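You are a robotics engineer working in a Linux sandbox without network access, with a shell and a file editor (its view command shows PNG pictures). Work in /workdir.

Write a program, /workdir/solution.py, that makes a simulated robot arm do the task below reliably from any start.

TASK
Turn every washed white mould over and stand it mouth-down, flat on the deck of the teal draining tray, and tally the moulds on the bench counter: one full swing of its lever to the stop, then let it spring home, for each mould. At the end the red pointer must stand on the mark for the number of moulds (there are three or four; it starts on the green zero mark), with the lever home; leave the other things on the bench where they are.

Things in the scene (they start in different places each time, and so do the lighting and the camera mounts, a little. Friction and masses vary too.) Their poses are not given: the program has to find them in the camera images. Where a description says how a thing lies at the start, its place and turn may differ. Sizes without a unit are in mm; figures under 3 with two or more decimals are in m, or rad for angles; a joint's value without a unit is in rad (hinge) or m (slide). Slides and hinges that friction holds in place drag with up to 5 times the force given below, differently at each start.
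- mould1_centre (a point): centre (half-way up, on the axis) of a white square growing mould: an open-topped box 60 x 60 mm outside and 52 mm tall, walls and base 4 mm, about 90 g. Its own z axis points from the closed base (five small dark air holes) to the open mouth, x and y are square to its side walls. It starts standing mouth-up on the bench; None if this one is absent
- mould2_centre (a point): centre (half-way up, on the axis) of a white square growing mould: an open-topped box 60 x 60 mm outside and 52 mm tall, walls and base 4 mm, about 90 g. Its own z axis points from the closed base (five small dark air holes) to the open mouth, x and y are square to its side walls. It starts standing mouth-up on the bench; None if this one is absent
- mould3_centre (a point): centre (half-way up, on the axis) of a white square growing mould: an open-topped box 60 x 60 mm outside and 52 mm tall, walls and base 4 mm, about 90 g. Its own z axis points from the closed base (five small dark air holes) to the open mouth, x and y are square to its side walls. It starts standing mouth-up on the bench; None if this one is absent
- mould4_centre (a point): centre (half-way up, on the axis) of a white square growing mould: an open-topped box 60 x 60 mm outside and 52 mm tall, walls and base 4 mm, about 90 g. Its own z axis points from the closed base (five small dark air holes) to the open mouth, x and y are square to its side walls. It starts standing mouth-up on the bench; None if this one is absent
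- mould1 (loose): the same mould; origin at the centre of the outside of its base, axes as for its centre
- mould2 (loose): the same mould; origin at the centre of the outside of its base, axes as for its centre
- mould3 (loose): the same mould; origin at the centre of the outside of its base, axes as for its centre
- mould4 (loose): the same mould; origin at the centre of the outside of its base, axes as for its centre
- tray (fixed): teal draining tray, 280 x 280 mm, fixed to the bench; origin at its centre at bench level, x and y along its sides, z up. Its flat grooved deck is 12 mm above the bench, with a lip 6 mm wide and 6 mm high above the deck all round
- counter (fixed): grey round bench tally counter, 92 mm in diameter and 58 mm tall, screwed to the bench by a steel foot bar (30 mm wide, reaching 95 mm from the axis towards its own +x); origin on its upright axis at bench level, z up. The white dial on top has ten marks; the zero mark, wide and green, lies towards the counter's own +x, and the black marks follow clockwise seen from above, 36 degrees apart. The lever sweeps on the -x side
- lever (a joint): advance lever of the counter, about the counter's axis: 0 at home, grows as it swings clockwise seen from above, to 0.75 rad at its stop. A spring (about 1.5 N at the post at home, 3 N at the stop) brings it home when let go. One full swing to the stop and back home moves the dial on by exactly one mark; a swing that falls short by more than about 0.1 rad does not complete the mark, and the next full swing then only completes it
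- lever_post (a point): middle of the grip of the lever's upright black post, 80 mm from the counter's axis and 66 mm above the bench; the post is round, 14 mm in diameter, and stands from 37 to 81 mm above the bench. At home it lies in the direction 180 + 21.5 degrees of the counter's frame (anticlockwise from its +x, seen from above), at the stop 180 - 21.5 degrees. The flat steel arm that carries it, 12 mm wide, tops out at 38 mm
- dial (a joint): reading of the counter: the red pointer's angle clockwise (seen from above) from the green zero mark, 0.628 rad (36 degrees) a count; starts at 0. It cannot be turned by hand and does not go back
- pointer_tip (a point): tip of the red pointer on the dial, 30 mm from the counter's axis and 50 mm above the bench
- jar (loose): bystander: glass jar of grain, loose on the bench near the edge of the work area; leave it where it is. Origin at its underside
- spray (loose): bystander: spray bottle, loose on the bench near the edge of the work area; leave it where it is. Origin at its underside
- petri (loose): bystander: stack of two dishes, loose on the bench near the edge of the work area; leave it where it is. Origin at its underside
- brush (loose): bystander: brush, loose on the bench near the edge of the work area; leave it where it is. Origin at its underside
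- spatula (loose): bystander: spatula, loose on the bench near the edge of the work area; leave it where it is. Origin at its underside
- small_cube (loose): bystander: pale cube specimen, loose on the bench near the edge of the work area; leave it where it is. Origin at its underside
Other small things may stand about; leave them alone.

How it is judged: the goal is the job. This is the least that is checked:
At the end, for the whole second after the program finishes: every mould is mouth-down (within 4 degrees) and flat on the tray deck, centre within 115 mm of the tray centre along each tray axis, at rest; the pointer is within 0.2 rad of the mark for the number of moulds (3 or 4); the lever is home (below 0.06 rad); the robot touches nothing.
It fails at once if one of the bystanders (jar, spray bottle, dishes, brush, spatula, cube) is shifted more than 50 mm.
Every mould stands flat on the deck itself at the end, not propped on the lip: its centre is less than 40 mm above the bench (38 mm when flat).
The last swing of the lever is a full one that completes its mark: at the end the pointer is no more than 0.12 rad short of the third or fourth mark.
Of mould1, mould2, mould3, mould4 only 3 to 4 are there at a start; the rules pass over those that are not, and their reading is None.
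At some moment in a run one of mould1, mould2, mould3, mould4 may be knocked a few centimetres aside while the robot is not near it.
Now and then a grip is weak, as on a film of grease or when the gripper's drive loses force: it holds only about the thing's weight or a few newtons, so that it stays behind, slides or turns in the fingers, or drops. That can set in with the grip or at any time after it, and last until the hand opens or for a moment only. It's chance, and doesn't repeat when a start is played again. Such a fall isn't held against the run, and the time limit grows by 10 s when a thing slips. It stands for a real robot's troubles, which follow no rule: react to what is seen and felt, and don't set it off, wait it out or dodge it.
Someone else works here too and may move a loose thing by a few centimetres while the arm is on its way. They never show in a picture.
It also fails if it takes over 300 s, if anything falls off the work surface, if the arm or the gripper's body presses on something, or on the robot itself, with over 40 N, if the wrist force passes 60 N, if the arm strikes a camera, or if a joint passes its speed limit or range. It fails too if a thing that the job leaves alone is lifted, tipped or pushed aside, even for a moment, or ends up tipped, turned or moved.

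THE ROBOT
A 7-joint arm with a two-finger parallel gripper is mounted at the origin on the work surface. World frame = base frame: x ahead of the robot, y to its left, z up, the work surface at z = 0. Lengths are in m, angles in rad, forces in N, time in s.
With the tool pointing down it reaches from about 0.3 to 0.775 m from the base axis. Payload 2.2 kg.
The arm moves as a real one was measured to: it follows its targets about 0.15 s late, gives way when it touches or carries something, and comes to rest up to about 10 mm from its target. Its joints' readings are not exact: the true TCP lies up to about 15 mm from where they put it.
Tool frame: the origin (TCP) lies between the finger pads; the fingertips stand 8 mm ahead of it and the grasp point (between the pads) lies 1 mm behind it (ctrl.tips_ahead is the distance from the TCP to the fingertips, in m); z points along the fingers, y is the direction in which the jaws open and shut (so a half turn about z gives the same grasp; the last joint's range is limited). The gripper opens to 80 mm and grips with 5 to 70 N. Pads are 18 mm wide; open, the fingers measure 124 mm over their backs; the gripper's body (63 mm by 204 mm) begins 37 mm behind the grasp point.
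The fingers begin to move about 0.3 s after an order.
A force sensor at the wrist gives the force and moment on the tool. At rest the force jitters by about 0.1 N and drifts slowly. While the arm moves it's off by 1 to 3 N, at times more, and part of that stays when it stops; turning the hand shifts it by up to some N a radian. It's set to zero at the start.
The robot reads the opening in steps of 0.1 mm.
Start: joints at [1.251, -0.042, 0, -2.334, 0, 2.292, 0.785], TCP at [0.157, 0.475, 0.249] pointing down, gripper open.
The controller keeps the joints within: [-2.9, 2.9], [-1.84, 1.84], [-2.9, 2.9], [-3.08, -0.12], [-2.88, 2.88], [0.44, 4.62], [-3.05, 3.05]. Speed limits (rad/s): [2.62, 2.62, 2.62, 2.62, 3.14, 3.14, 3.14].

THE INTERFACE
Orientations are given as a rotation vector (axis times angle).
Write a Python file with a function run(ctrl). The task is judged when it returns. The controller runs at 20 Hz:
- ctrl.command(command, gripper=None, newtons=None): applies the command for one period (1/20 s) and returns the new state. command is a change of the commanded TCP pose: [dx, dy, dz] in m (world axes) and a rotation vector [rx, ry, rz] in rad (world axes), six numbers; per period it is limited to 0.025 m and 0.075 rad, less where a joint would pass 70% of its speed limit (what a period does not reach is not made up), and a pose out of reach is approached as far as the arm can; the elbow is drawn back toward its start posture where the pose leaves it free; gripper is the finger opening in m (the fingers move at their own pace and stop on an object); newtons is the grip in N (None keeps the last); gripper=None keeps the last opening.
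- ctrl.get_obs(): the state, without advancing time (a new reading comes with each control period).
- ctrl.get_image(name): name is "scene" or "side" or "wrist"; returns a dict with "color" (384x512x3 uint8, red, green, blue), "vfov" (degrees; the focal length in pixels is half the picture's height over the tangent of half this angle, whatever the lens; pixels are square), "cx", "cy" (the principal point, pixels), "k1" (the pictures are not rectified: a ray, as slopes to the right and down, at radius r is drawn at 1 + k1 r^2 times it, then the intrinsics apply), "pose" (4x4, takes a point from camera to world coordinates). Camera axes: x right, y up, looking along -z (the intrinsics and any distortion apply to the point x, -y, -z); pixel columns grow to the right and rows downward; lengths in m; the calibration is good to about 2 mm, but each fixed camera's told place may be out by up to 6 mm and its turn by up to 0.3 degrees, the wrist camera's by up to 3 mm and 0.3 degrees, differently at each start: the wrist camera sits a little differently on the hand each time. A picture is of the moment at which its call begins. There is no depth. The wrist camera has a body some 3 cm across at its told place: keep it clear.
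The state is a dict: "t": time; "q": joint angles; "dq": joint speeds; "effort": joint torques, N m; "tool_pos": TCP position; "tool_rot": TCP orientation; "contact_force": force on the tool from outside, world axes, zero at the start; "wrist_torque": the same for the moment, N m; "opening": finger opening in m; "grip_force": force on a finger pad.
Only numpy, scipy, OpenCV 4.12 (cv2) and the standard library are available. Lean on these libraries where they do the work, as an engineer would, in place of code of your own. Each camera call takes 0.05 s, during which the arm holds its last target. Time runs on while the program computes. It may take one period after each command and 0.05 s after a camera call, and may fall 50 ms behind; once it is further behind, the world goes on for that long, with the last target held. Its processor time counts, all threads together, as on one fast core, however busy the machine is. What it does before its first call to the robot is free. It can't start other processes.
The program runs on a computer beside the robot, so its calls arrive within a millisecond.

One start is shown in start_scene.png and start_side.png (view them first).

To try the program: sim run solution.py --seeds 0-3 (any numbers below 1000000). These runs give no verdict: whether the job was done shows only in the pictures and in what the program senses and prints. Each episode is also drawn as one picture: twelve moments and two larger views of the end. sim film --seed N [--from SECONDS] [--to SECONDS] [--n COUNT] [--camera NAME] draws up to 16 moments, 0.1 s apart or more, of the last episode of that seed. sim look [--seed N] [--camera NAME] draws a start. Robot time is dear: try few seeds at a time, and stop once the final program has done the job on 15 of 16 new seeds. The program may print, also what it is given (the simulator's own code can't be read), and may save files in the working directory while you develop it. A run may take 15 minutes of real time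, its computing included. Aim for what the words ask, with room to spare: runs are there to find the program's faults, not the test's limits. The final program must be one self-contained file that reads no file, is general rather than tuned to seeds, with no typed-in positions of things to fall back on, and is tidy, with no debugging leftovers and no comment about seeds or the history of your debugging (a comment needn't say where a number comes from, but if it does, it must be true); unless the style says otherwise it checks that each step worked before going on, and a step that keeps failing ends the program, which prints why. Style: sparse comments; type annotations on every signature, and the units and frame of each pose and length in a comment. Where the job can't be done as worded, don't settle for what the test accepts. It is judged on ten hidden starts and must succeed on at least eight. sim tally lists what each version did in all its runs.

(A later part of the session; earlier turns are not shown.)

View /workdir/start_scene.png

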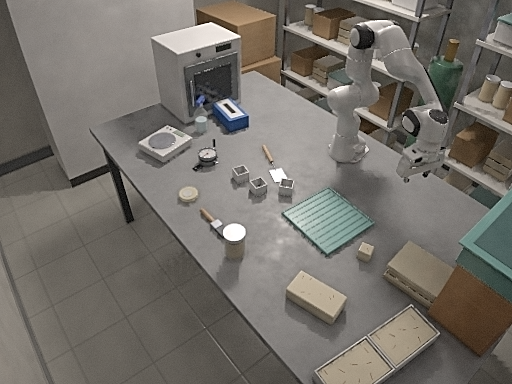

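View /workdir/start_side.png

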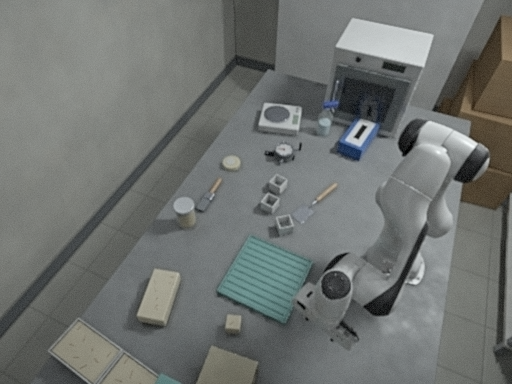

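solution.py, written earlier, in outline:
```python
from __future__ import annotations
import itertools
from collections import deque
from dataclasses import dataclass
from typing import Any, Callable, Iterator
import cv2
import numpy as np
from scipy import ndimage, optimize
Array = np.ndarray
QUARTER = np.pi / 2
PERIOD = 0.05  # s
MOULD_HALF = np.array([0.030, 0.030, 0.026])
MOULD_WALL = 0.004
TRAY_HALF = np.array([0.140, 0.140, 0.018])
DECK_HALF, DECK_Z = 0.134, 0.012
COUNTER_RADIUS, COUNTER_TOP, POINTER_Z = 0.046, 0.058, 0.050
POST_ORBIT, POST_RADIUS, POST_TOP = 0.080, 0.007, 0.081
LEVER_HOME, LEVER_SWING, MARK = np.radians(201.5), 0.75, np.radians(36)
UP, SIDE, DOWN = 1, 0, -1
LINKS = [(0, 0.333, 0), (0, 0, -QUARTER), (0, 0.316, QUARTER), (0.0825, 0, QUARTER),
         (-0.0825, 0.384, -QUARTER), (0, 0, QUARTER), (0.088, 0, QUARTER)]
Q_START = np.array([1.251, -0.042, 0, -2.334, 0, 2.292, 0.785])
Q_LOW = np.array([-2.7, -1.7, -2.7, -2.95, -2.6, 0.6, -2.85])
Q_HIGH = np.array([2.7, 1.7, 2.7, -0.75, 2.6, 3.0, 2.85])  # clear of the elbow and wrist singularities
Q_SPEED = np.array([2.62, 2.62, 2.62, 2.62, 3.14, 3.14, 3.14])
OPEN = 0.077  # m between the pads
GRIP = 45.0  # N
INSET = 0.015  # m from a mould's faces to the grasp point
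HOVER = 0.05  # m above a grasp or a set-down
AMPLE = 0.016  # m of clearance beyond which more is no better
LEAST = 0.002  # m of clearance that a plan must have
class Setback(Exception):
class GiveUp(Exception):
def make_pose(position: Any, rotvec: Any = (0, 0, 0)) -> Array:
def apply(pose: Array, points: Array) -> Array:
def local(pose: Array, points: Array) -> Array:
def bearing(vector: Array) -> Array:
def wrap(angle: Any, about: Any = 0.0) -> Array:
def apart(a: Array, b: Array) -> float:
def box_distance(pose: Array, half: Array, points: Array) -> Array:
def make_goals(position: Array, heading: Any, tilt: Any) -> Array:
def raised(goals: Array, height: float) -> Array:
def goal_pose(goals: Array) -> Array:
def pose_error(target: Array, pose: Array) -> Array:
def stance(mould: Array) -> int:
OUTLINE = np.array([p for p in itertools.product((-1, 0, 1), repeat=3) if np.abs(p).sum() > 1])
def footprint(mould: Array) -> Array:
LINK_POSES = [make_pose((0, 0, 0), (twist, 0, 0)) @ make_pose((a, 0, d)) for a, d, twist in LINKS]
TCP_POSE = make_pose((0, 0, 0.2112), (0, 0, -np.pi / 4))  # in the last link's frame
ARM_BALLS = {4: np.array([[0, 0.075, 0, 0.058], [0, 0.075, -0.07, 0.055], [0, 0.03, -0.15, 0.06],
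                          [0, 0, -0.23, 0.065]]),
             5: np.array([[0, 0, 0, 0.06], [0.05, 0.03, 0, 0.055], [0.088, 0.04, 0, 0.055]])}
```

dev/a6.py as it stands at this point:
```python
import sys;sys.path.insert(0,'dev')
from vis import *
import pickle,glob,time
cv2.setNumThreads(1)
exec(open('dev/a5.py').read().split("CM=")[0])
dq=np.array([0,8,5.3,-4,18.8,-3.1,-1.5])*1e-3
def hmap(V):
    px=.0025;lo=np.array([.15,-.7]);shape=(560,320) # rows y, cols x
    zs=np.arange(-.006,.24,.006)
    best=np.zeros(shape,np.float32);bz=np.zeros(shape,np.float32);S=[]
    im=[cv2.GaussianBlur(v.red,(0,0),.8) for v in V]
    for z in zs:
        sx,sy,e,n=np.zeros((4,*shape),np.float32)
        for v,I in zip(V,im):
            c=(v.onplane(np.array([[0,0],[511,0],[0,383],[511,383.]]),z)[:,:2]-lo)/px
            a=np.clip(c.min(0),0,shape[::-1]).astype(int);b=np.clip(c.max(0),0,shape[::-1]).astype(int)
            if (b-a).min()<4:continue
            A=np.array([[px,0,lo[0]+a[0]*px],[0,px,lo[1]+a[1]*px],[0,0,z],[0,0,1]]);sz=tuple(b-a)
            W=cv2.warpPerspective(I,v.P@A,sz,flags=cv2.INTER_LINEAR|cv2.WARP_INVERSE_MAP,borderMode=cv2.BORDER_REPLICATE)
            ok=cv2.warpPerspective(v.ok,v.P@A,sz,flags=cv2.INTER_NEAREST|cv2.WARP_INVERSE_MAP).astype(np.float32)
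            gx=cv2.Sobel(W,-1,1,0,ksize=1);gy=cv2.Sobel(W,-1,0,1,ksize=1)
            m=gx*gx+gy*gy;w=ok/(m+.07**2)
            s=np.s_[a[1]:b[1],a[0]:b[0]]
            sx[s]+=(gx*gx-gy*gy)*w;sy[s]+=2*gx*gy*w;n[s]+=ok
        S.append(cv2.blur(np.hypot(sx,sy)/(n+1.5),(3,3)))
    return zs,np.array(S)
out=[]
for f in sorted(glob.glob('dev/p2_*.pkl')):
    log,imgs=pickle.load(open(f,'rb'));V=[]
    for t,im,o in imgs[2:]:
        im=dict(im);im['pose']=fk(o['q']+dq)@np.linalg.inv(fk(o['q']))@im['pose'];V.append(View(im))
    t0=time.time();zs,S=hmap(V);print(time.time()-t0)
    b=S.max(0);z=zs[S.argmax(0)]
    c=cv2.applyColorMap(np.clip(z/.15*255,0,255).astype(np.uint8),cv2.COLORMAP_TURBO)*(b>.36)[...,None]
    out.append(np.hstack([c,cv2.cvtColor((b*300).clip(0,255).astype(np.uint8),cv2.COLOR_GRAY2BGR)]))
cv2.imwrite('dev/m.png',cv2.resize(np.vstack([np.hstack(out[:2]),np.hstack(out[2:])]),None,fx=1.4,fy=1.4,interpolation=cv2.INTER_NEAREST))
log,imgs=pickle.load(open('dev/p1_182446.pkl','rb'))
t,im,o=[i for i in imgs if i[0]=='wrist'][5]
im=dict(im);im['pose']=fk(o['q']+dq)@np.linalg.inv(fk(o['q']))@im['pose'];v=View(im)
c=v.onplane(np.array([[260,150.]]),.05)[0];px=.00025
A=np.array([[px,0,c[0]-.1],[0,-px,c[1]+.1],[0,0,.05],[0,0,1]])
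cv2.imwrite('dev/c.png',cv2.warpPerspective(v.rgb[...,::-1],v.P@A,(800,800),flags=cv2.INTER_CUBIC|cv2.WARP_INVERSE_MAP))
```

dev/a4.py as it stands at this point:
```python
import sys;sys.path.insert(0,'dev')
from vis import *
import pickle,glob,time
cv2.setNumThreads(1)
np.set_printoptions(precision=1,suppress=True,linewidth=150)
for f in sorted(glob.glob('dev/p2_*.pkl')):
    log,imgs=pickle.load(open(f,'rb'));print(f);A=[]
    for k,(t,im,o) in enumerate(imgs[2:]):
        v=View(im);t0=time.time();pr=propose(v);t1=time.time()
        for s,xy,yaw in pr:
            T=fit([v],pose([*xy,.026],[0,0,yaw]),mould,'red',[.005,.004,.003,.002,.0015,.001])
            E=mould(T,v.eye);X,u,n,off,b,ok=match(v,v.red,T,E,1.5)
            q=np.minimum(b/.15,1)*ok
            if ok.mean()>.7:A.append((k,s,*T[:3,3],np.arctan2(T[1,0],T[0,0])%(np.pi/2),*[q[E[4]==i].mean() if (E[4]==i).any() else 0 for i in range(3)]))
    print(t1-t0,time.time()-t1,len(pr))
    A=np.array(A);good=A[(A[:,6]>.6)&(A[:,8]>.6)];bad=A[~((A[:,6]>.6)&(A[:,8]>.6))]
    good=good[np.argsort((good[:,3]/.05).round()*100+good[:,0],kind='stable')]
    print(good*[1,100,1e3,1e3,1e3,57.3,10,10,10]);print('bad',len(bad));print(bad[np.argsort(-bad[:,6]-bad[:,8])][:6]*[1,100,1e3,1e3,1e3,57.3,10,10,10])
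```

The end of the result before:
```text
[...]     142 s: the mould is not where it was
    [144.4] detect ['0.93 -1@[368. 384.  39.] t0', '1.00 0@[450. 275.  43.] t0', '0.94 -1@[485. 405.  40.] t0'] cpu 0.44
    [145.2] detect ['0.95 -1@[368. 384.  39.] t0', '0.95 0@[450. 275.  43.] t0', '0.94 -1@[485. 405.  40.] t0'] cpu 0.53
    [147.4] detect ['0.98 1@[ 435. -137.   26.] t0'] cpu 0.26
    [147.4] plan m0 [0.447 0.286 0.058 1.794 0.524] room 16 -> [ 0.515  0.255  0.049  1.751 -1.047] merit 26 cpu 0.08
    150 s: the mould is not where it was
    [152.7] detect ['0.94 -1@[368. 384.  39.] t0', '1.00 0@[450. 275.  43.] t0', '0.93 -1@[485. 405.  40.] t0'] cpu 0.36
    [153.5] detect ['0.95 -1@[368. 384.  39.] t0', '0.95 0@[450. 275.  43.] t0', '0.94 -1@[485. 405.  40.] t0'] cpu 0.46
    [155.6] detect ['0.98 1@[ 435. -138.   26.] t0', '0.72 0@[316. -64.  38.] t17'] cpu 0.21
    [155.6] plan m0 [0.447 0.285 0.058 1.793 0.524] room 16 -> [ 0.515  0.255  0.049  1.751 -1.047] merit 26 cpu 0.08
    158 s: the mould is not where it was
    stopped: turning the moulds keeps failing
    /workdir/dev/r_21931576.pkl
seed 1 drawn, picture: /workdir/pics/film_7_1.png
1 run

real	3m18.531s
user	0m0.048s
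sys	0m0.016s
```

```bash
cd /workdir; cat > dev/show.py <<'E'
import sys;sys.path.insert(0,'.')
from solution import *
import pickle
def load(f):
    log,imgs,s0=pickle.load(open(f,'rb'));return log,imgs,s0,Calibration(*s0['cal'])
def at(imgs,t): return min(imgs,key=lambda i:abs(i[1]['t']-t))
def draw(v,ms):
    im=cv2.resize(np.uint8(v.rgb[...,::-1]),None,fx=1.5,fy=1.5,interpolation=cv2.INTER_CUBIC)
    for m in ms:
        f=match_edges(v,m,1.5)
        for p,s,k,ok in zip(f.pixels,f.support,f.kinds,f.seen):
            if ok:cv2.circle(im,tuple(np.int32(p*1.5+.75)),2,(255*int(k==BASE),int(255*s),int(255*(1-s))),-1)
    return im
def grid(ims,n=2):
    while len(ims)%n:ims.append(ims[0]*0)
    cv2.imwrite('dev/m.png',np.vstack([np.hstack(ims[i:i+n]) for i in range(0,len(ims),n)]))
E
cat > dev/t2.py <<'E'
import sys;sys.path.insert(0,'dev')
from show import *
np.set_printoptions(precision=2,suppress=True,linewidth=170)
log,imgs,s0,cal=load('dev/r_21931576.pkl')
def side(x,y,h):return make_pose((x,y,.042),(0,0,h))@make_pose((0,0,0),(0,-QUARTER,0))
ims=[]
for t,m in[(31.7,side(.443,.318,1.751)),(68.1,side(.45,.278,1.751)),(101,side(.45,.278,1.751)),(103,side(.45,.275,1.79)),(84.9,make_pose((.531,-.097,.026),(0,0,-.349))),(106,make_pose((.459,-.283,.027)))]:
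    im,o=at(imgs,t);v=View(Shot(im,o['q']),cal);s,m=best_fit(v,[m]);print(s,m[:3,3]*1e3,m[:3,2]);ims.append(draw(v,[m]))
grid(ims)
for l in log:
    if 49<l['t']<64.5 and round(l['t']*20)%6==0:print(round(l['t'],2),l['goal'],l['q'],pose_error(goal_pose(l['goal']),tcp_pose(l['q']+cal.joints))*1e3,l['contact_force'],l['opening'].__round__(3))
E
python3 dev/t2.py
```

View /workdir/dev/m.png

```text
0.6997995772661109 [442.1  316.32  43.95] [ 0.21 -0.98 -0.  ]
0.7664745230295761 [448.15 279.03  43.78] [ 0.17 -0.99 -0.  ]
0.6991562196218086 [449.92 276.06  43.32] [ 0.22 -0.98  0.  ]
1.0 [449.87 274.94  43.06] [ 0.22 -0.97  0.  ]
0.8603386696370484 [531.97 -93.77  27.26] [-0.  0.  1.]
0.6658309029522947 [ 457.53 -284.7    27.48] [ 0. -0. -1.]
49.17 [ 0.56  0.1   0.09 -1.23  0.35] [-0.03  0.52  0.14 -2.03  0.41  2.47  1.77] [-12.71  -2.92   8.13  -0.68  37.66  14.17] [-0.86  0.08  0.2 ] 0.077
49.23 [ 0.56  0.1   0.09 -1.23  0.35] [-0.03  0.51  0.14 -2.03  0.41  2.46  1.77] [-12.69  -2.53   4.37  -1.42  38.39  13.9 ] [-0.32  0.61  0.53] 0.077
49.48 [ 0.57  0.1   0.07 -1.22  0.35] [-0.03  0.51  0.14 -2.04  0.41  2.45  1.76] [-3.77 -1.11 -3.38 -4.41 20.99  8.65] [-0.98  0.4  -0.17] 0.077
49.52 [ 0.57  0.1   0.07 -1.22  0.35] [-0.03  0.51  0.14 -2.04  0.41  2.45  1.76] [-2.21 -1.42 -2.33 -4.71 17.39  7.45] [-0.8   0.16  0.18] 0.077
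49.77 [ 0.57  0.1   0.07 -1.22  0.35] [-0.03  0.51  0.14 -2.05  0.41  2.44  1.76] [ 0.47 -1.25 -1.21 -6.93  7.37  6.  ] [-0.5  -0.06  0.42] 0.077
49.83 [ 0.57  0.1   0.07 -1.22  0.35] [-0.03  0.51  0.14 -2.05  0.41  2.44  1.76] [ 0.71 -1.05 -3.61 -7.09  6.24  5.73] [-0.59  0.28  0.77] 0.077
50.08 [ 0.57  0.1   0.06 -1.22  0.35] [-0.04  0.53  0.14 -2.05  0.41  2.44  1.76] [ 4.74 -0.48 -7.48 -7.02 -8.22  1.49] [-0.22  1.04  0.24] 0.077
50.12 [ 0.57  0.1   0.06 -1.22  0.35] [-0.04  0.53  0.14 -2.05  0.41  2.44  1.76] [  6.07  -0.39  -7.01  -7.27 -12.99   0.03] [-0.97  0.61  0.12] 0.077
50.38 [ 0.57  0.1   0.04 -1.22  0.35] [-0.04  0.56  0.15 -2.03  0.41  2.45  1.75] [  7.25  -0.07  -6.5   -8.53 -24.55  -4.08] [-1.09  0.17  0.99] 0.077
50.42 [ 0.57  0.1   0.04 -1.22  0.35] [-0.04  0.57  0.15 -2.03  0.41  2.45  1.75] [  6.8   -0.02  -6.4   -8.12 -23.96  -4.08] [-0.89  0.3   1.32] 0.077
50.67 [ 0.57  0.1   0.04 -1.22  0.35] [-0.04  0.6   0.15 -2.02  0.4   2.48  1.75] [  4.32  -0.26   1.22  -5.49 -18.23  -3.57] [-0.3   0.48 -0.1 ] 0.077
50.73 [ 0.57  0.1   0.04 -1.22  0.35] [-0.04  0.6   0.15 -2.02  0.4   2.48  1.75] [  3.49  -0.34   1.68  -5.21 -16.11  -3.63] [-0.98  0.13  0.42] 0.077
50.98 [ 0.57  0.1   0.04 -1.22  0.35] [-0.05  0.6   0.16 -2.01  0.4   2.49  1.75] [ 0.01 -0.27  0.39 -3.85 -4.91 -4.24] [-0.91  0.5   0.81] 0.077
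51.02 [ 0.57  0.1   0.04 -1.22  0.35] [-0.05  0.6   0.16 -2.01  0.4   2.49  1.75] [-0.18 -0.25  0.31 -3.68 -4.   -4.54] [-0.87  0.53  0.59] 0.077
51.27 [ 0.57  0.1   0.04 -1.22  0.35] [-0.05  0.6   0.16 -2.01  0.39  2.49  1.75] [-0.42 -0.22  0.04 -3.98 -2.64 -6.61] [-0.96  0.79  0.19] 0.071
51.33 [ 0.57  0.1   0.04 -1.22  0.35] [-0.05  0.6   0.16 -2.01  0.39  2.49  1.75] [-0.44 -0.21 -0.01 -4.11 -2.55 -6.97] [-0.82  0.64  0.32] 0.066
51.58 [ 0.57  0.1   0.04 -1.22  0.35] [-0.06  0.6   0.17 -2.01  0.39  2.49  1.75] [-0.45 -0.13 -0.05 -4.56 -2.17 -8.8 ] [-0.84  0.37  0.22] 0.06
51.62 [ 0.57  0.1   0.04 -1.22  0.35] [-0.06  0.6   0.17 -2.01  0.39  2.49  1.75] [-0.46 -0.15  2.03 -4.65 -2.05 -9.2 ] [-0.83  0.4  -0.76] 0.06
51.88 [ 0.57  0.1   0.09 -1.22  0.35] [-0.06  0.58  0.17 -2.01  0.38  2.49  1.75] [ -9.86  -1.14  39.56  -5.55  24.37 -10.41] [ 0.36  0.13 -2.25] 0.06
51.92 [ 0.57  0.1   0.1  -1.22  0.35] [-0.06  0.56  0.17 -2.01  0.38  2.47  1.76] [-13.07  -1.69  38.7   -6.36  32.1   -9.63] [-1.07 -0.56 -2.3 ] 0.06
52.17 [ 0.57  0.1   0.12 -1.22  0.35] [-0.07  0.42  0.17 -2.03  0.37  2.35  1.8 ] [-11.58  -2.81 -12.31 -11.43  28.33  -8.73] [-0.96  0.42  2.51] 0.06
52.23 [ 0.57  0.1   0.12 -1.22  0.35] [-0.07  0.4   0.17 -2.04  0.37  2.34  1.81] [ -7.43  -2.17 -13.18  -9.93  21.8   -8.34] [-1.38  0.11  1.5 ] 0.06
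52.48 [ 0.57  0.1   0.16 -1.22  0.35] [-0.07  0.38  0.17 -2.06  0.36  2.32  1.83] [ 2.6  -0.67 15.35 -3.52 -0.91 -4.09] [-1.44  0.44 -2.48] 0.06
52.52 [ 0.57  0.1   0.16 -1.22  0.35] [-0.07  0.37  0.17 -2.06  0.36  2.31  1.83] [ 2.45 -0.74 19.64 -3.12 -1.36 -3.1 ] [-0.66  0.12 -1.72] 0.06
52.77 [ 0.57  0.1   0.22 -1.22  0.35] [-0.08  0.28  0.17 -2.03  0.35  2.2   1.87] [-1.55 -1.43 16.2  -4.37  5.55 -1.46] [-1.13  1.51 -1.71] 0.06
52.83 [ 0.57  0.1   0.23 -1.22  0.35] [-0.08  0.26  0.17 -2.02  0.34  2.17  1.88] [-1.55 -1.28 13.27 -4.29  6.57 -1.59] [-0.17  1.71 -1.11] 0.06
53.08 [ 0.57  0.1   0.28 -1.22  0.35] [-0.08  0.17  0.16 -1.98  0.33  2.05  1.91] [ 1.57 -0.02  4.12 -3.03  4.73 -0.44] [-2.4   1.35 -1.07] 0.06
53.12 [ 0.57  0.1   0.29 -1.22  0.35] [-0.08  0.16  0.16 -1.97  0.33  2.02  1.92] [ 1.98  0.26  3.3  -3.35  3.37  0.8 ] [-0.93  1.47 -1.06] 0.06
53.38 [ 0.56  0.1   0.32 -1.2   0.34] [-0.08  0.13  0.16 -1.92  0.31  1.94  1.94] [ 1.52  1.31 -1.47 -6.95 -4.49  8.41] [-1.63 -0.16  0.4 ] 0.06
53.42 [ 0.56  0.1   0.32 -1.19  0.33] [-0.08  0.13  0.16 -1.91  0.31  1.93  1.94] [ 1.18  1.71 -2.84 -7.84 -6.18 10.1 ] [-1.34  0.52  0.37] 0.06
53.67 [ 0.56  0.1   0.32 -1.16  0.31] [-0.07  0.13  0.16 -1.9   0.29  1.92  1.94] [  0.68   2.3   -5.2   -7.81 -14.87  25.26] [-0.34  0.22 -0.26] 0.06
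53.73 [ 0.56  0.1   0.32 -1.15  0.31] [-0.07  0.13  0.16 -1.9   0.28  1.92  1.94] [  0.74   1.77  -4.92  -6.91 -16.24  28.3 ] [-0.84  0.65 -0.59] 0.06
53.98 [ 0.56  0.11  0.32 -1.09  0.28] [-0.05  0.13  0.16 -1.9   0.25  1.92  1.93] [  0.94   0.02  -3.11  -3.79 -22.01  37.6 ] [-0.1   0.83 -0.6 ] 0.06
54.02 [ 0.56  0.11  0.32 -1.08  0.27] [-0.05  0.13  0.16 -1.9   0.24  1.92  1.92] [  0.97   0.12  -2.58  -4.22 -22.83  36.87] [-1.1   0.42 -0.81] 0.06
54.27 [ 0.56  0.11  0.32 -1.01  0.24] [-0.03  0.13  0.16 -1.9   0.2   1.92  1.87] [  0.83   0.95   0.03  -8.5  -28.53  29.29] [-0.96  0.79 -0.9 ] 0.06
54.33 [ 0.56  0.11  0.32 -0.99  0.23] [-0.02  0.13  0.16 -1.9   0.19  1.92  1.86] [  0.71   1.     0.44  -9.27 -30.11  27.8 ] [-0.76  0.21 -0.71] 0.06
54.58 [ 0.55  0.12  0.32 -0.91  0.18] [-0.    0.12  0.16 -1.91  0.15  1.94  1.81] [ -2.03   0.66   2.37 -11.84 -27.32  25.05] [-0.83 -0.38 -1.32] 0.06
54.62 [ 0.55  0.12  0.32 -0.89  0.17] [ 0.    0.12  0.16 -1.92  0.14  1.94  1.8 ] [ -2.36   0.64   2.42 -11.99 -25.47  25.22] [-0.53 -0.18 -1.65] 0.06
54.88 [ 0.55  0.12  0.32 -0.79  0.12] [ 0.03  0.09  0.16 -1.95  0.09  1.98  1.74] [ -1.9    1.07   0.85 -11.83 -16.13  27.42] [-0.7  -0.23 -1.21] 0.06
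54.92 [ 0.55  0.13  0.32 -0.77  0.11] [ 0.03  0.09  0.16 -1.96  0.08  1.99  1.73] [ -1.6    1.22   0.56 -11.78 -14.74  27.95] [-1.28 -0.67 -1.33] 0.06
55.17 [ 0.54  0.13  0.32 -0.65  0.05] [ 0.06  0.06  0.16 -2.    0.03  2.03  1.67] [ -0.76   1.95   0.46 -11.84 -11.5   30.27] [-1.43 -0.29 -1.  ] 0.06
55.23 [ 0.54  0.13  0.32 -0.63  0.04] [ 0.07  0.05  0.16 -2.01  0.02  2.04  1.66] [ -0.75   2.04   0.62 -11.86 -11.5   30.6 ] [-0.56  0.05 -1.49] 0.06
55.48 [ 0.54  0.14  0.32 -0.51 -0.03] [ 0.09  0.02  0.16 -2.06 -0.03  2.11  1.58] [ -1.17   2.32   1.02 -11.45 -12.8   31.84] [-0.37  0.06 -0.85] 0.06
55.52 [ 0.54  0.14  0.32 -0.48 -0.04] [ 0.1   0.01  0.16 -2.07 -0.04  2.12  1.57] [ -1.27   2.34   1.03 -11.2  -13.18  32.01] [-0.79 -0.06 -0.84] 0.06
55.77 [ 0.53  0.15  0.32 -0.35 -0.11] [ 0.12 -0.02  0.16 -2.13 -0.08  2.2   1.49] [ -1.57   2.47   0.92  -9.16 -14.95  32.58] [-0.92 -0.58 -0.44] 0.06
55.83 [ 0.53  0.15  0.32 -0.32 -0.13] [ 0.13 -0.03  0.16 -2.14 -0.09  2.22  1.47] [ -1.6    2.49   0.9   -8.62 -15.18  32.63] [ 0.43 -0.56 -1.1 ] 0.06
56.08 [ 0.53  0.16  0.32 -0.18 -0.2 ] [ 0.15 -0.07  0.16 -2.21 -0.13  2.32  1.37] [ -1.65   2.52   0.91  -5.67 -15.69  32.73] [-0.65 -0.13 -1.23] 0.06
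56.12 [ 0.52  0.16  0.32 -0.15 -0.22] [ 0.15 -0.08  0.16 -2.23 -0.13  2.34  1.35] [ -1.66   2.53   0.9   -5.06 -15.62  32.71] [-0.15 -0.23 -0.73] 0.06
56.38 [ 0.52  0.17  0.32 -0.   -0.3 ] [ 0.17 -0.12  0.15 -2.3  -0.14  2.46  1.24] [ -1.81   3.15   0.87  -2.42 -14.87  32.86] [-1.28  0.23 -0.73] 0.06
56.42 [ 0.52  0.17  0.32  0.03 -0.31] [ 0.18 -0.13  0.14 -2.32 -0.14  2.48  1.21] [ -1.86   3.31   0.84  -1.56 -14.5   32.66] [-0.8  -0.94 -0.85] 0.06
56.67 [ 0.51  0.18  0.32  0.17 -0.39] [ 0.21 -0.16  0.12 -2.39 -0.14  2.61  1.07] [-2.33  4.6   0.7  13.81 -7.6  28.79] [-0.57 -0.1  -1.61] 0.06
56.73 [ 0.51  0.18  0.32  0.2  -0.4 ] [ 0.22 -0.17  0.11 -2.41 -0.14  2.64  1.04] [-2.37  4.77  0.72 17.31 -5.99 28.08] [ 0.14  0.14 -1.65] 0.06
56.98 [ 0.51  0.19  0.32  0.35 -0.48] [ 0.29 -0.19  0.06 -2.48 -0.05  2.77  0.83] [-1.75  3.79  0.6  14.66 -7.07 26.94] [-0.52 -0.9  -0.76] 0.06
57.02 [ 0.5   0.19  0.32  0.38 -0.5 ] [ 0.31 -0.2   0.04 -2.49 -0.02  2.79  0.78] [-1.63  3.6   0.47 12.79 -7.9  26.99] [-0.83 -0.93 -0.88] 0.06
57.27 [ 0.5   0.2   0.32  0.53 -0.58] [ 0.46 -0.21 -0.08 -2.54  0.19  2.9   0.48] [ -1.21   3.04  -0.36   6.38 -10.21  26.97] [-1.41  1.39 -2.67] 0.06
57.33 [ 0.5   0.2   0.32  0.56 -0.59] [ 0.5  -0.22 -0.11 -2.54  0.24  2.92  0.41] [ -1.18   2.98  -0.56   6.   -10.02  26.86] [-0.64  0.85 -2.03] 0.06
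57.58 [ 0.49  0.21  0.32  0.71 -0.67] [ 0.76 -0.23 -0.33 -2.56  0.51  2.97  0.03] [-1.26  2.81 -1.61  8.22 -5.58 26.  ] [-0.35 -0.15 -1.56] 0.06
57.62 [ 0.49  0.21  0.32  0.73 -0.69] [ 0.81 -0.24 -0.38 -2.56  0.57  2.98 -0.05] [-1.29  2.75 -1.78  9.39 -4.24 25.74] [-0.8   0.26 -1.1 ] 0.06
57.88 [ 0.49  0.22  0.32  0.87 -0.76] [ 1.09 -0.28 -0.62 -2.56  0.8   2.99 -0.4 ] [ 0.7   3.16 -0.36 18.55  1.38 24.81] [-0.1  -0.38 -1.63] 0.06
57.92 [ 0.48  0.22  0.32  0.9  -0.77] [ 1.14 -0.3  -0.67 -2.56  0.83  2.99 -0.47] [ 0.89  3.39 -0.21 20.68  3.66 25.93] [-0.31 -0.1  -1.26] 0.06
58.17 [ 0.48  0.23  0.32  1.03 -0.84] [ 1.33 -0.36 -0.85 -2.55  0.95  2.98 -0.71] [-0.2   4.1  -0.07 33.6  16.77 39.21] [-1.06 -0.53 -1.65] 0.06
58.23 [ 0.48  0.23  0.32  1.06 -0.86] [ 1.36 -0.37 -0.88 -2.55  0.96  2.97 -0.75] [-0.14  3.69  0.26 34.36 15.42 38.59] [-0.75  0.34 -2.27] 0.06
58.48 [ 0.47  0.24  0.32  1.18 -0.92] [ 1.46 -0.43 -1.01 -2.53  0.99  2.87 -0.92] [-0.02  1.95  0.61 26.82  3.1  25.61] [-1.14 -1.28 -0.78] 0.06
58.52 [ 0.47  0.24  0.32  1.2  -0.93] [ 1.48 -0.44 -1.03 -2.53  0.99  2.85 -0.94] [ 0.05  1.7   0.41 24.13  1.08 22.59] [ 0.01 -0.51 -1.42] 0.06
58.77 [ 0.47  0.24  0.32  1.31 -0.99] [ 1.54 -0.48 -1.13 -2.5   0.99  2.74 -1.05] [ 0.76  0.43 -0.84 10.95 -4.37 12.  ] [-0.16 -0.58 -0.95] 0.06
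58.83 [ 0.47  0.24  0.32  1.34 -1.  ] [ 1.55 -0.49 -1.15 -2.5   0.99  2.72 -1.07] [ 0.84  0.19 -1.08  8.48 -4.74 11.32] [ 0.73  0.22 -2.12] 0.06
59.08 [ 0.46  0.25  0.32  1.43 -1.05] [ 1.61 -0.52 -1.23 -2.47  0.99  2.62 -1.16] [ 0.48 -0.89 -2.23 -3.07 -5.1  13.8 ] [-0.63 -0.89 -1.82] 0.06
59.12 [ 0.46  0.25  0.32  1.45 -1.06] [ 1.62 -0.52 -1.24 -2.47  0.99  2.61 -1.17] [ 0.27 -1.06 -2.45 -5.26 -5.1  15.18] [-0.19 -0.38 -1.04] 0.06
59.38 [ 0.46  0.26  0.32  1.54 -1.11] [ 1.68 -0.54 -1.32 -2.44  0.97  2.52 -1.22] [-0.51 -1.08 -2.6  -4.96 -2.66 15.1 ] [-0.24 -0.27 -0.79] 0.06
59.42 [ 0.46  0.26  0.32  1.55 -1.12] [ 1.69 -0.54 -1.33 -2.44  0.96  2.5  -1.22] [-0.56 -0.97 -2.49 -3.56 -2.02 14.07] [ 0.27 -0.44 -1.72] 0.06
59.67 [ 0.46  0.26  0.32  1.62 -1.15] [ 1.74 -0.56 -1.4  -2.41  0.92  2.43 -1.24] [-0.41 -0.47 -1.75  2.6   0.96  8.37] [ 0.53  0.85 -1.51] 0.06
59.73 [ 0.46  0.26  0.32  1.63 -1.16] [ 1.75 -0.57 -1.41 -2.4   0.91  2.42 -1.25] [-0.35 -0.41 -1.62  3.34  1.45  7.35] [ 0.08  0.49 -1.06] 0.06
59.98 [ 0.45  0.26  0.32  1.68 -1.19] [ 1.79 -0.59 -1.46 -2.38  0.87  2.37 -1.26] [-0.03 -0.32 -1.13  3.97  2.72  2.87] [ 0.44 -0.61 -1.75] 0.06
60.02 [ 0.45  0.26  0.32  1.69 -1.19] [ 1.8  -0.6  -1.47 -2.38  0.86  2.36 -1.26] [ 0.03 -0.33 -1.08  3.53  2.76  2.08] [ 0.13  0.12 -1.66] 0.06
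60.27 [ 0.45  0.27  0.31  1.73 -1.21] [ 1.83 -0.63 -1.5  -2.36  0.83  2.34 -1.26] [ 0.2  -0.24 -4.44  0.31  2.08 -1.19] [-0.16 -0.34 -1.01] 0.06
60.33 [ 0.45  0.27  0.31  1.73 -1.21] [ 1.84 -0.63 -1.51 -2.36  0.82  2.33 -1.26] [ 0.22 -0.01 -6.95  0.46  2.16 -1.54] [ 0.76 -0.07 -1.22] 0.06
60.58 [ 0.45  0.27  0.28  1.75 -1.22] [ 1.9  -0.66 -1.59 -2.36  0.79  2.33 -1.3 ] [  1.17   3.1  -19.28   3.09   0.1  -10.87] [-0.62 -0.35 -1.44] 0.06
60.62 [ 0.45  0.27  0.27  1.75 -1.22] [ 1.92 -0.67 -1.61 -2.36  0.79  2.33 -1.31] [  1.72   3.95 -21.27   2.06  -1.68 -16.  ] [-0.94 -0.16 -0.82] 0.06
60.88 [ 0.45  0.27  0.21  1.75 -1.22] [ 2.03 -0.75 -1.76 -2.36  0.75  2.38 -1.39] [  2.91   6.67 -23.8   -0.04  -4.4  -26.42] [-1.45 -0.93 -0.02] 0.06
60.92 [ 0.45  0.27  0.2   1.75 -1.22] [ 2.06 -0.77 -1.79 -2.36  0.74  2.4  -1.4 ] [  3.08   6.38 -22.75   0.22  -4.   -25.  ] [ 0.65  0.74 -1.15] 0.06
61.17 [ 0.45  0.27  0.15  1.75 -1.22] [ 2.17 -0.9  -1.93 -2.35  0.69  2.5  -1.48] [  5.06   2.36 -12.98  -5.07  -4.76 -16.93] [-0.91  1.07 -2.53] 0.06
61.23 [ 0.45  0.27  0.14  1.75 -1.22] [ 2.19 -0.93 -1.95 -2.34  0.68  2.52 -1.5 ] [  4.43   1.45 -10.86  -8.14  -5.11 -14.93] [-1.74  0.02 -2.12] 0.06
61.48 [ 0.45  0.27  0.11  1.75 -1.22] [ 2.24 -1.05 -2.03 -2.3   0.63  2.56 -1.53] [ -0.17  -2.62   1.05 -24.82  -7.28  -5.2 ] [ 0.72 -0.39 -2.37] 0.06
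61.52 [ 0.45  0.27  0.11  1.75 -1.22] [ 2.25 -1.06 -2.04 -2.29  0.62  2.57 -1.54] [ -0.92  -3.26   3.42 -27.42  -7.48  -3.61] [ 0.03 -0.54 -2.73] 0.06
61.77 [ 0.45  0.27  0.09  1.75 -1.22] [ 2.25 -1.09 -2.05 -2.28  0.59  2.59 -1.54] [ -3.56  -4.04  -4.37 -28.15   2.31  -1.13] [ 0.75  0.22 -0.78] 0.06
61.83 [ 0.45  0.27  0.09  1.75 -1.22] [ 2.25 -1.1  -2.05 -2.28  0.59  2.59 -1.54] [ -3.67  -2.91  -7.73 -22.77   5.23  -1.25] [ 1.47 -0.29 -0.81] 0.06
62.08 [ 0.45  0.27  0.08  1.75 -1.22] [ 2.26 -1.11 -2.07 -2.28  0.56  2.61 -1.54] [-0.79  0.16  3.18 -6.44  6.69 -3.55] [-0.15 -0.49 -1.32] 0.06
62.12 [ 0.45  0.27  0.08  1.75 -1.22] [ 2.26 -1.11 -2.07 -2.28  0.56  2.61 -1.54] [-0.61 -0.19  3.71 -6.6   8.15 -4.27] [ 0.52 -0.28 -1.69] 0.06
62.38 [ 0.45  0.27  0.08  1.75 -1.22] [ 2.26 -1.12 -2.07 -2.28  0.55  2.61 -1.53] [-0.56 -0.26  4.54 -3.07 12.99 -7.79] [ 0.47 -0.04 -1.59] 0.06
62.42 [ 0.45  0.27  0.08  1.75 -1.22] [ 2.26 -1.12 -2.07 -2.28  0.54  2.61 -1.53] [-0.62 -0.26  3.04 -1.84 12.63 -8.08] [ 0.45  0.07 -1.55] 0.06
62.67 [ 0.45  0.27  0.08  1.75 -1.22] [ 2.26 -1.12 -2.07 -2.28  0.53  2.62 -1.52] [-0.89 -0.4  -2.66  3.94 11.85 -6.59] [ 0.6  -0.15 -1.32] 0.06
62.73 [ 0.45  0.27  0.07  1.75 -1.22] [ 2.26 -1.13 -2.07 -2.28  0.53  2.62 -1.52] [-0.67 -0.51 -3.18  4.31 11.44 -6.09] [ 0.32 -0.13 -1.45] 0.06
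62.98 [ 0.45  0.27  0.07  1.75 -1.22] [ 2.26 -1.15 -2.08 -2.28  0.51  2.63 -1.52] [ 0.95  0.24 -2.85  3.66  7.41 -3.4 ] [ 0.45 -0.03 -1.09] 0.06
63.02 [ 0.45  0.27  0.07  1.75 -1.22] [ 2.26 -1.15 -2.08 -2.27  0.51  2.64 -1.52] [ 0.93  0.41 -2.86  2.71  6.71 -2.72] [-0.11 -0.02 -1.44] 0.06
63.27 [ 0.45  0.27  0.06  1.75 -1.22] [ 2.26 -1.18 -2.09 -2.27  0.49  2.64 -1.52] [ 0.39  1.05 -3.35 -2.66  3.95  0.34] [ 0.67 -0.66 -1.47] 0.06
63.33 [ 0.45  0.27  0.06  1.75 -1.22] [ 2.26 -1.18 -2.1  -2.26  0.49  2.64 -1.52] [ 0.31  1.06 -3.37 -3.37  3.46  0.68] [ 0.59 -0.3  -1.31] 0.06
63.58 [ 0.45  0.27  0.06  1.75 -1.22] [ 2.26 -1.19 -2.1  -2.26  0.47  2.64 -1.51] [-0.24 -0.17 -0.12 -3.74 -1.31  1.3 ] [-1.25 -2.57  3.58] 0.06
63.62 [ 0.45  0.27  0.06  1.75 -1.22] [ 2.26 -1.19 -2.1  -2.26  0.47  2.64 -1.51] [-0.23 -0.17 -0.11 -3.12 -1.15  0.69] [-1.25 -1.96  3.83] 0.06
63.88 [ 0.45  0.27  0.06  1.75 -1.22] [ 2.26 -1.19 -2.1  -2.26  0.46  2.64 -1.5 ] [-0.27 -0.28  0.02 -1.44  0.66 -2.13] [ 0.34 -0.01 -0.4 ] 0.066
63.92 [ 0.45  0.27  0.06  1.75 -1.22] [ 2.26 -1.19 -2.1  -2.26  0.46  2.64 -1.5 ] [-0.29 -0.41  0.13 -1.73  0.97 -2.63] [ 0.5   0.12 -0.05] 0.071
64.17 [ 0.45  0.27  0.06  1.75 -1.22] [ 2.26 -1.2  -2.1  -2.26  0.45  2.64 -1.5 ] [-0.34 -0.99  0.77 -2.31  1.07 -4.01] [-0.05 -0.13 -0.31] 0.077
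64.22 [ 0.45  0.27  0.06  1.75 -1.22] [ 2.26 -1.2  -2.1  -2.26  0.45  2.64 -1.5 ] [-0.36 -1.06  0.87 -2.14  1.06 -4.2 ] [ 0.39 -0.29 -0.25] 0.077
64.47 [ 0.45  0.27  0.1   1.75 -1.22] [ 2.26 -1.2  -2.07 -2.26  0.45  2.64 -1.48] [ -4.19  -5.9   28.32 -12.85  -0.31  -0.27] [-0.72 -0.06 -3.17] 0.077
```

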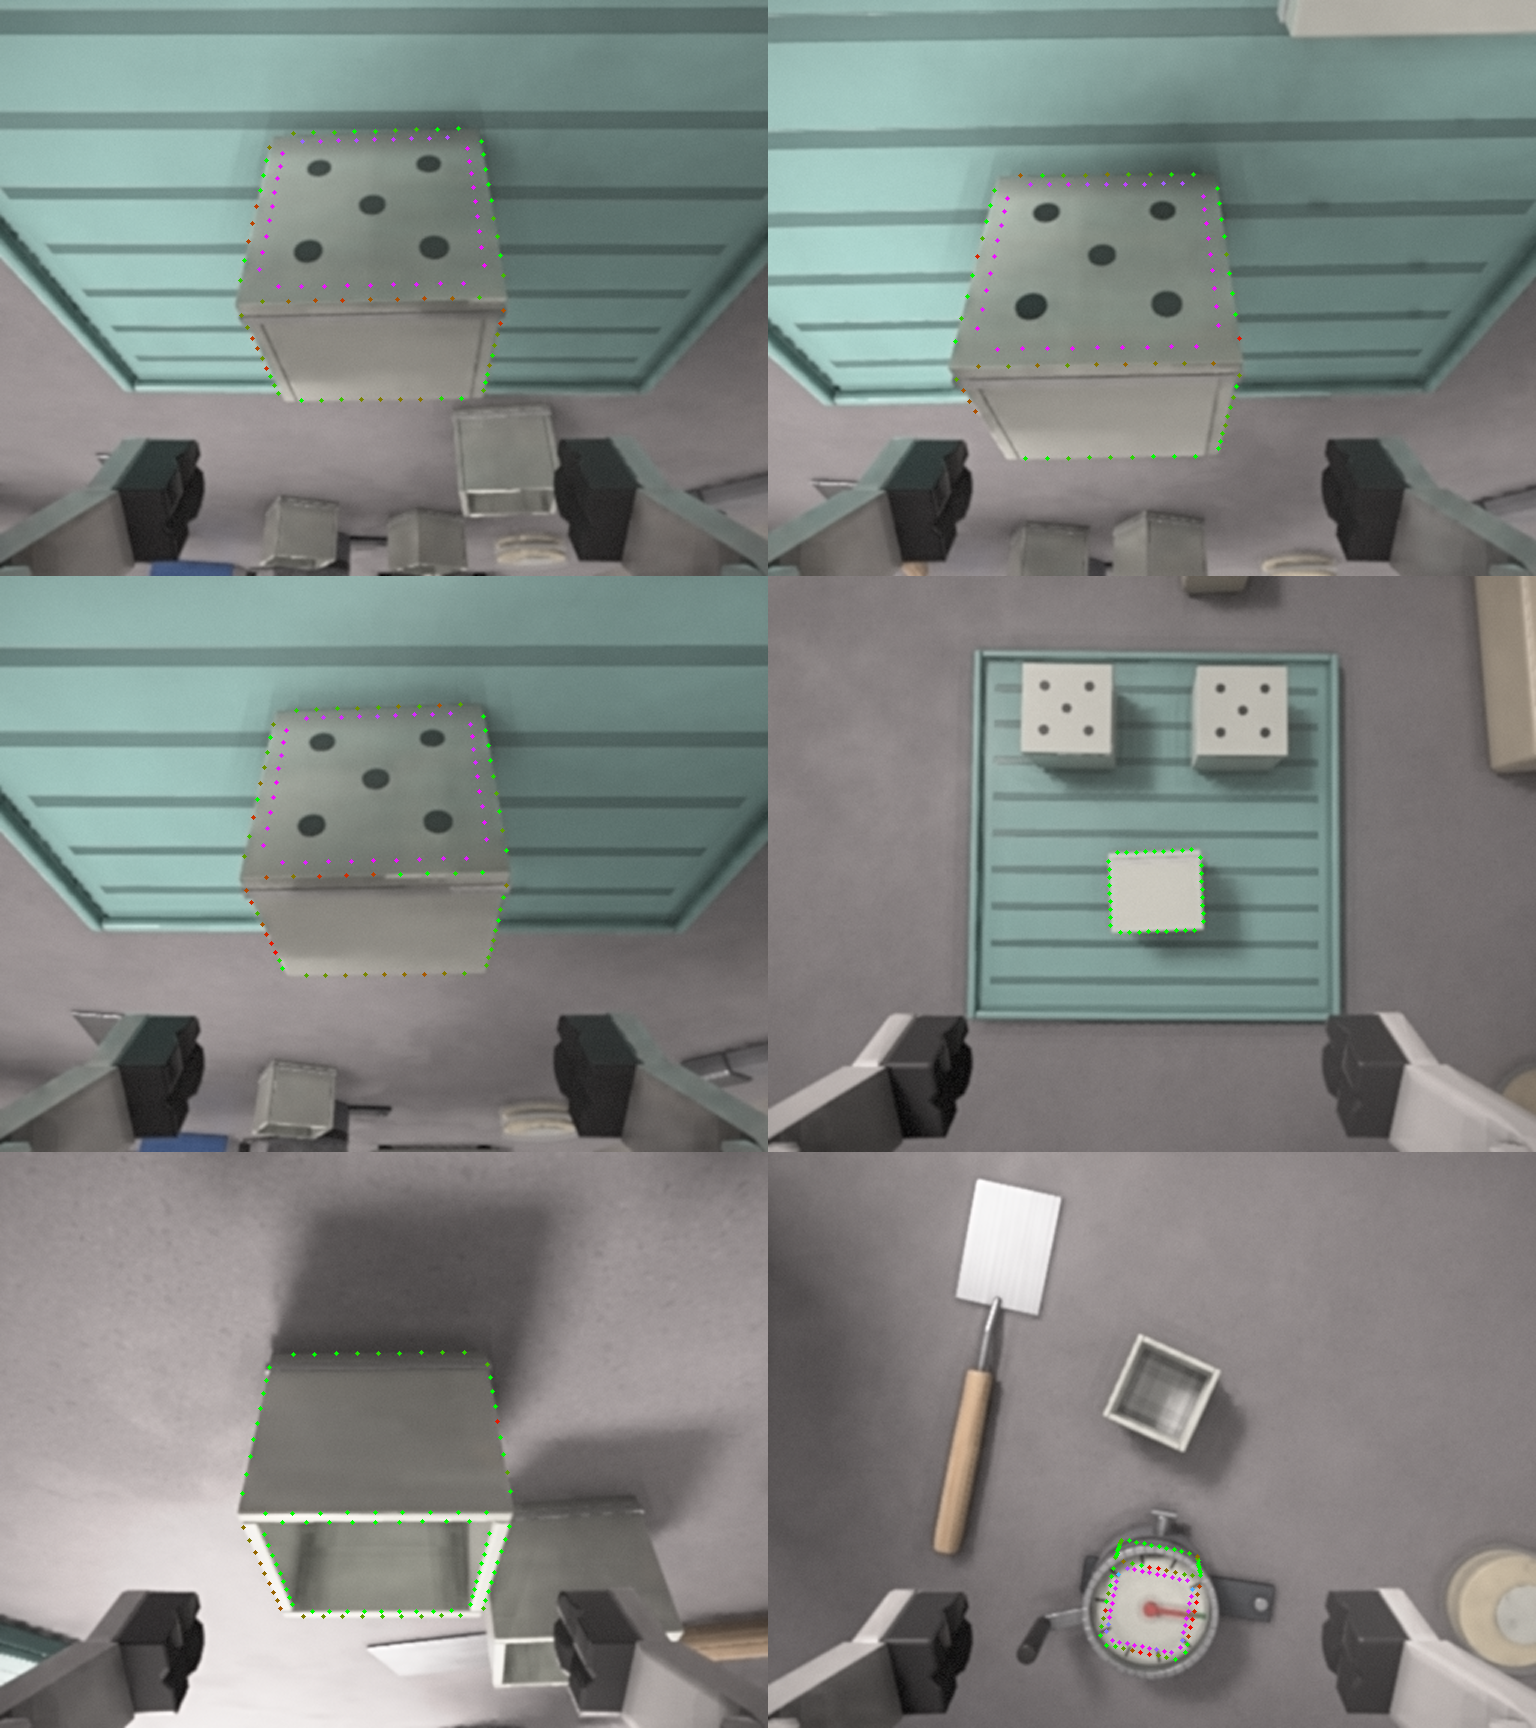

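```bash
cd /workdir; cat > dev/t3.py <<'E'
import sys;sys.path.insert(0,'.')
import solution as S
from solution import *
import pickle,glob
from scipy.spatial.transform import Rotation as R
np.set_printoptions(precision=1,suppress=True,linewidth=170)
def jac(q):
    p=link_poses(q);ax=p[...,:7,:3,2];return np.swapaxes(np.concatenate([np.cross(ax,p[...,7:,:3,3]-p[...,:7,:3,3]),ax],-1),-1,-2)
for f,tm in(('dev/p1_182446.pkl',15),(sorted(glob.glob('dev/p2_*.pkl'))[0],99)):
    log=[l for l in pickle.load(open(f,'rb'))[0] if l['t']<tm]
    t=np.array([l['t'] for l in log]);q=np.array([l['q'] for l in log]);dq=np.array([l['dq'] for l in log])
    C=np.array([make_pose(l['cp'],l['cr']) for l in log]);J=jac(q);T=tcp_pose(q)
    W=np.array([1,1,1,.3,.3,.3])
    for lag in(1,2,3,4):
        idx=np.maximum(np.searchsorted(t,t-lag*.05+1e-3)-1,0);e=pose_error(C[idx],T)
        s=np.zeros(7);Sg=[]
        for i in range(len(q)):
            s=np.clip(s+(q[i]-q[max(i-1,0)])/.002,-1,1);Sg.append(s)
        Sg=np.array(Sg);dd=np.gradient(dq,t,axis=0)
        A=np.concatenate([J*Sg[:,None],J*dq[:,None],J*dd[:,None],np.tile(np.eye(6),(len(q),1,1))],2)*W[:,None]
        x=np.linalg.lstsq(A.reshape(-1,27),(e*W).ravel(),rcond=None)[0]
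        print(lag,'rms',(e*1e3).std(0),'->',((e*W-A@x)/W*1e3).std(0),'\n  b',x[:7]*1e3,'c',x[7:14]*1e3,'m',x[14:21]*1e3,x[21:]*1e3)
log=pickle.load(open('dev/p1_182446.pkl','rb'))[0]
for l in log:
    if 8.2<l['t']<9.9:print(round(l['t'],2),l['cp']*1e3,l['tool_pos']*1e3,pose_error(make_pose(l['cp'],l['cr']),tcp_pose(l['q']))[3:]*1e3,l['q']*1e3)
E
python3 dev/t3.py
```

```text
1 rms [ 6.5 11.4  6.4 11.7 31.3 37.5] -> [ 3.5  2.4  1.9  8.   9.3 12.9] 
  b [ 1.8  1.5  0.6  2.1  7.8 12.5 13. ] c [ 86.7 121.3  83.1 124.  188.4 135.8 129.5] m [6.  9.1 6.7 8.1 1.7 6.3 7.1] [-0.4 -1.6  2.6 -4.4 -0.6 -3.6]
2 rms [ 4.   5.6  3.8 11.7 25.4 25.9] -> [ 3.4  2.3  1.8  7.8  8.8 12.5] 
  b [ 1.   1.4 -0.2  2.2  8.2 13.  13.3] c [ 42.   77.2  39.   77.3 133.7  86.9  80. ] m [ 2.1  5.1  3.8  4.2 -1.6  1.5  2.1] [-0.3 -1.5  2.7 -4.3 -0.8 -3.4]
3 rms [ 3.1  3.2  1.9 11.7 20.6 16.6] -> [ 3.4  2.4  1.8  7.6  8.6 12.2] 
  b [ 0.6  1.3 -0.8  2.2  8.7 13.3 13.7] c [-6.  30.4 -5.4 28.6 76.9 35.1 27.8] m [ 0.5  2.7  3.   1.9 -3.3 -1.4 -0.7] [-0.2 -1.5  2.7 -4.3 -0.9 -3.3]
4 rms [ 5.   8.3  2.9 11.7 18.  15.2] -> [ 3.5  2.5  1.9  7.4  8.4 12. ] 
  b [ 0.   1.2 -1.6  2.3  9.2 13.7 14. ] c [-53.8 -17.5 -48.2 -20.7  18.3 -18.  -25.7] m [ 1.2  2.3  4.1  1.7 -3.2 -2.2 -1.4] [-0.3 -1.6  2.7 -4.4 -0.9 -3.3]
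1 rms [13.1 19.2  4.2 21.9 32.4 45.3] -> [ 4.6  3.5  3.8 13.8  9.5 10.2] 
  b [-0.8  5.1  0.5  2.4 10.2  5.7 11.7] c [ 98.5 150.   78.1 143.6 106.7 191.7 117.2] m [ 7.1 12.2  6.   7.6  4.4  4.5  5.6] [ 0.7 -1.5 -0.9  4.4 -5.7 -2.4]
2 rms [ 9.7  9.9  3.1 19.3 26.8 33.2] -> [ 4.1  3.   3.4 13.   8.7  9.4] 
  b [-1.7  4.  -1.2  2.5 11.2  7.  11.9] c [ 55.  108.4  39.3  99.1  61.3 132.9  71.1] m [4.2 7.3 2.4 3.7 1.3 0.8 1.3] [ 0.6 -1.5 -0.7  4.6 -5.  -2.5]
3 rms [ 7.4  4.1  2.5 16.9 21.5 23.2] -> [ 4.1  3.4  3.2 12.7  8.5  9.3] 
  b [-2.4  3.3 -2.3  2.7 11.9  7.8 12.8] c [ 9.  62.7 -3.9 51.1 12.8 73.  21. ] m [ 2.8  3.8  0.9  1.2 -0.2 -1.5 -0.9] [ 0.5 -1.5 -0.5  4.7 -4.5 -2.7]
4 rms [ 7.3 11.5  2.8 15.  17.2 19. ] -> [ 4.2  3.6  3.2 12.6  8.3  9.5] 
  b [-2.9  3.1 -3.6  2.9 12.   8.3 13.8] c [-36.9  15.1 -47.9   2.2 -36.2  13.6 -30.2] m [ 3.7  2.5  2.3  1.1  0.6 -1.7 -0.1] [ 0.2 -1.4 -0.5  4.7 -4.4 -2.4]
8.4 [ 420.3 -299.8  348.6] [ 418.5 -297.7  349. ] [15.4  6.1 -1.1] [ -321.1  -130.9  -283.6 -2159.6   -51.5  2047.    604.9]
8.45 [ 421.1 -299.2  344.3] [ 418.4 -297.8  348.9] [15.5  5.8 -1. ] [ -322.9  -130.7  -282.  -2159.6   -51.5  2047.    604.9]
8.5 [ 422.5 -298.3  337.4] [ 418.5 -297.7  348.7] [15.6  5.1 -1. ] [ -324.7  -130.1  -280.1 -2159.6   -51.5  2047.    604.9]
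8.55 [ 424.4 -297.1  328. ] [ 418.6 -297.6  347.7] [15.2  3.  -1.5] [ -327.2  -128.   -277.2 -2159.7   -51.5  2047.    604.9]
8.6 [ 426.7 -295.6  316.7] [ 418.7 -296.8  344.9] [13.  -2.2 -2.3] [ -330.   -123.5  -273.4 -2160.9   -50.9  2047.    604.9]
8.65 [ 429.3 -293.8  303.7] [ 419.  -295.3  339.6] [ 8.8 -9.2 -3.5] [ -332.7  -116.2  -268.6 -2165.3   -48.7  2050.1   604.9]
8.7 [ 432.1 -292.   289.6] [ 420.2 -293.4  331.4] [  5.4 -14.3  -5.3] [ -335.3  -105.3  -263.  -2174.2   -45.3  2063.2   604.9]
8.75 [ 435. -290.  275.] [ 422.2 -291.4  320.2] [  3.  -18.1  -7.6] [ -337.4   -90.4  -257.  -2186.8   -40.9  2085.7   604.9]
8.8 [ 437.9 -288.   260.4] [ 424.7 -289.2  306.5] [  1.2 -21.3 -10.2] [ -339.2   -71.4  -250.7 -2201.7   -35.8  2115.2   604.9]
8.85 [ 440.7 -286.2  246.3] [ 427.5 -286.9  291.2] [ -0.1 -24.2 -12.9] [ -340.8   -48.8  -244.  -2217.2   -30.1  2149.5   604.9]
8.9 [ 443.3 -284.4  233.3] [ 430.3 -284.7  275.1] [ -0.9 -26.8 -15.3] [ -342.1   -23.5  -237.3 -2231.8   -24.   2186.    604.9]
8.95 [ 445.6 -282.9  222. ] [ 433.2 -282.6  259.1] [ -1.4 -28.9 -17.4] [ -343.5     3.4  -230.5 -2244.5   -17.6  2222.9   604.9]
9.0 [ 447.5 -281.7  212.6] [ 436.1 -280.7  243.9] [ -1.5 -30.4 -19. ] [ -344.8    30.6  -223.8 -2254.7   -11.1  2258.3   604.9]
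9.05 [ 448.9 -280.8  205.7] [ 438.7 -279.2  230.1] [ -1.3 -31.3 -20.3] [ -346.4    56.8  -217.3 -2262.2    -4.9  2290.6   604.9]
9.1 [ 449.7 -280.2  201.4] [ 441.2 -278.   218.2] [ -0.9 -31.7 -21. ] [ -348.2    80.7  -211.1 -2267.      0.7  2318.7   605. ]
9.15 [ 450. -280.  200.] [ 443.3 -277.2  208.6] [ -0.3 -31.8 -21.4] [ -350.3   101.2  -205.5 -2269.4     5.3  2341.5   605.2]
9.2 [ 450. -280.  200.] [ 445.2 -276.9  201.5] [  0.4 -31.5 -21.4] [ -352.8   117.3  -200.5 -2269.9     8.8  2358.4   605.4]
9.25 [ 450. -280.  200.] [ 446.4 -276.9  197. ] [  1.2 -30.5 -21.3] [ -355.7   127.8  -196.3 -2269.9    10.8  2370.    605.5]
9.3 [ 450. -280.  200.] [ 447.1 -277.1  195. ] [  2.  -29.2 -21. ] [ -358.9   132.5  -192.8 -2269.9    11.7  2376.2   605.5]
9.35 [ 450. -280.  200.] [ 447.3 -277.6  195.1] [  2.6 -27.5 -20.3] [ -362.5   132.7  -189.8 -2269.7    11.8  2378.2   605.5]
9.4 [ 450. -280.  200.] [ 447.6 -278.3  195.6] [  3.2 -25.8 -19.4] [ -366.1   132.7  -187.2 -2268.5    11.8  2378.8   605.5]
9.45 [ 450. -280.  200.] [ 447.8 -278.9  196.1] [  3.5 -24.6 -18.5] [ -369.7   132.6  -184.4 -2267.4    11.8  2378.8   605.5]
9.5 [ 450. -280.  200.] [ 447.9 -279.3  196.3] [  3.5 -23.9 -17.9] [ -373.2   132.6  -181.6 -2266.7    11.8  2378.8   605.5]
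9.55 [ 450. -280.  200.] [ 448.  -279.4  196.3] [  3.3 -23.6 -17.7] [ -376.4   132.6  -178.6 -2266.4    11.8  2378.8   605.5]
9.6 [ 450. -280.  200.] [ 448.  -279.3  196.3] [  2.9 -23.4 -17.7] [ -379.3   132.6  -175.5 -2266.4    11.8  2378.8   605.5]
9.65 [ 450. -280.  200.] [ 448.1 -279.2  196.3] [  2.6 -23.3 -18. ] [ -382.1   132.6  -172.5 -2266.4    11.8  2378.8   605.5]
9.7 [ 450. -280.  200.] [ 448.2 -279.   196.2] [  2.2 -23.1 -18. ] [ -384.8   132.6  -169.6 -2266.4    11.8  2378.8   605.7]
9.75 [ 450. -280.  200.] [ 448.3 -278.9  196.2] [  1.9 -23.  -18.1] [ -387.4   132.6  -166.8 -2266.4    11.8  2378.8   605.8]
9.8 [ 450. -280.  200.] [ 448.3 -278.8  196.2] [  1.5 -22.8 -18.1] [ -390.1   132.7  -164.  -2266.4    11.8  2378.8   605.9]
9.85 [ 450. -280.  200.] [ 448.3 -278.8  196.2] [  1.2 -22.7 -18. ] [ -392.7   132.6  -161.4 -2266.4    11.8  2378.8   605.9]
```

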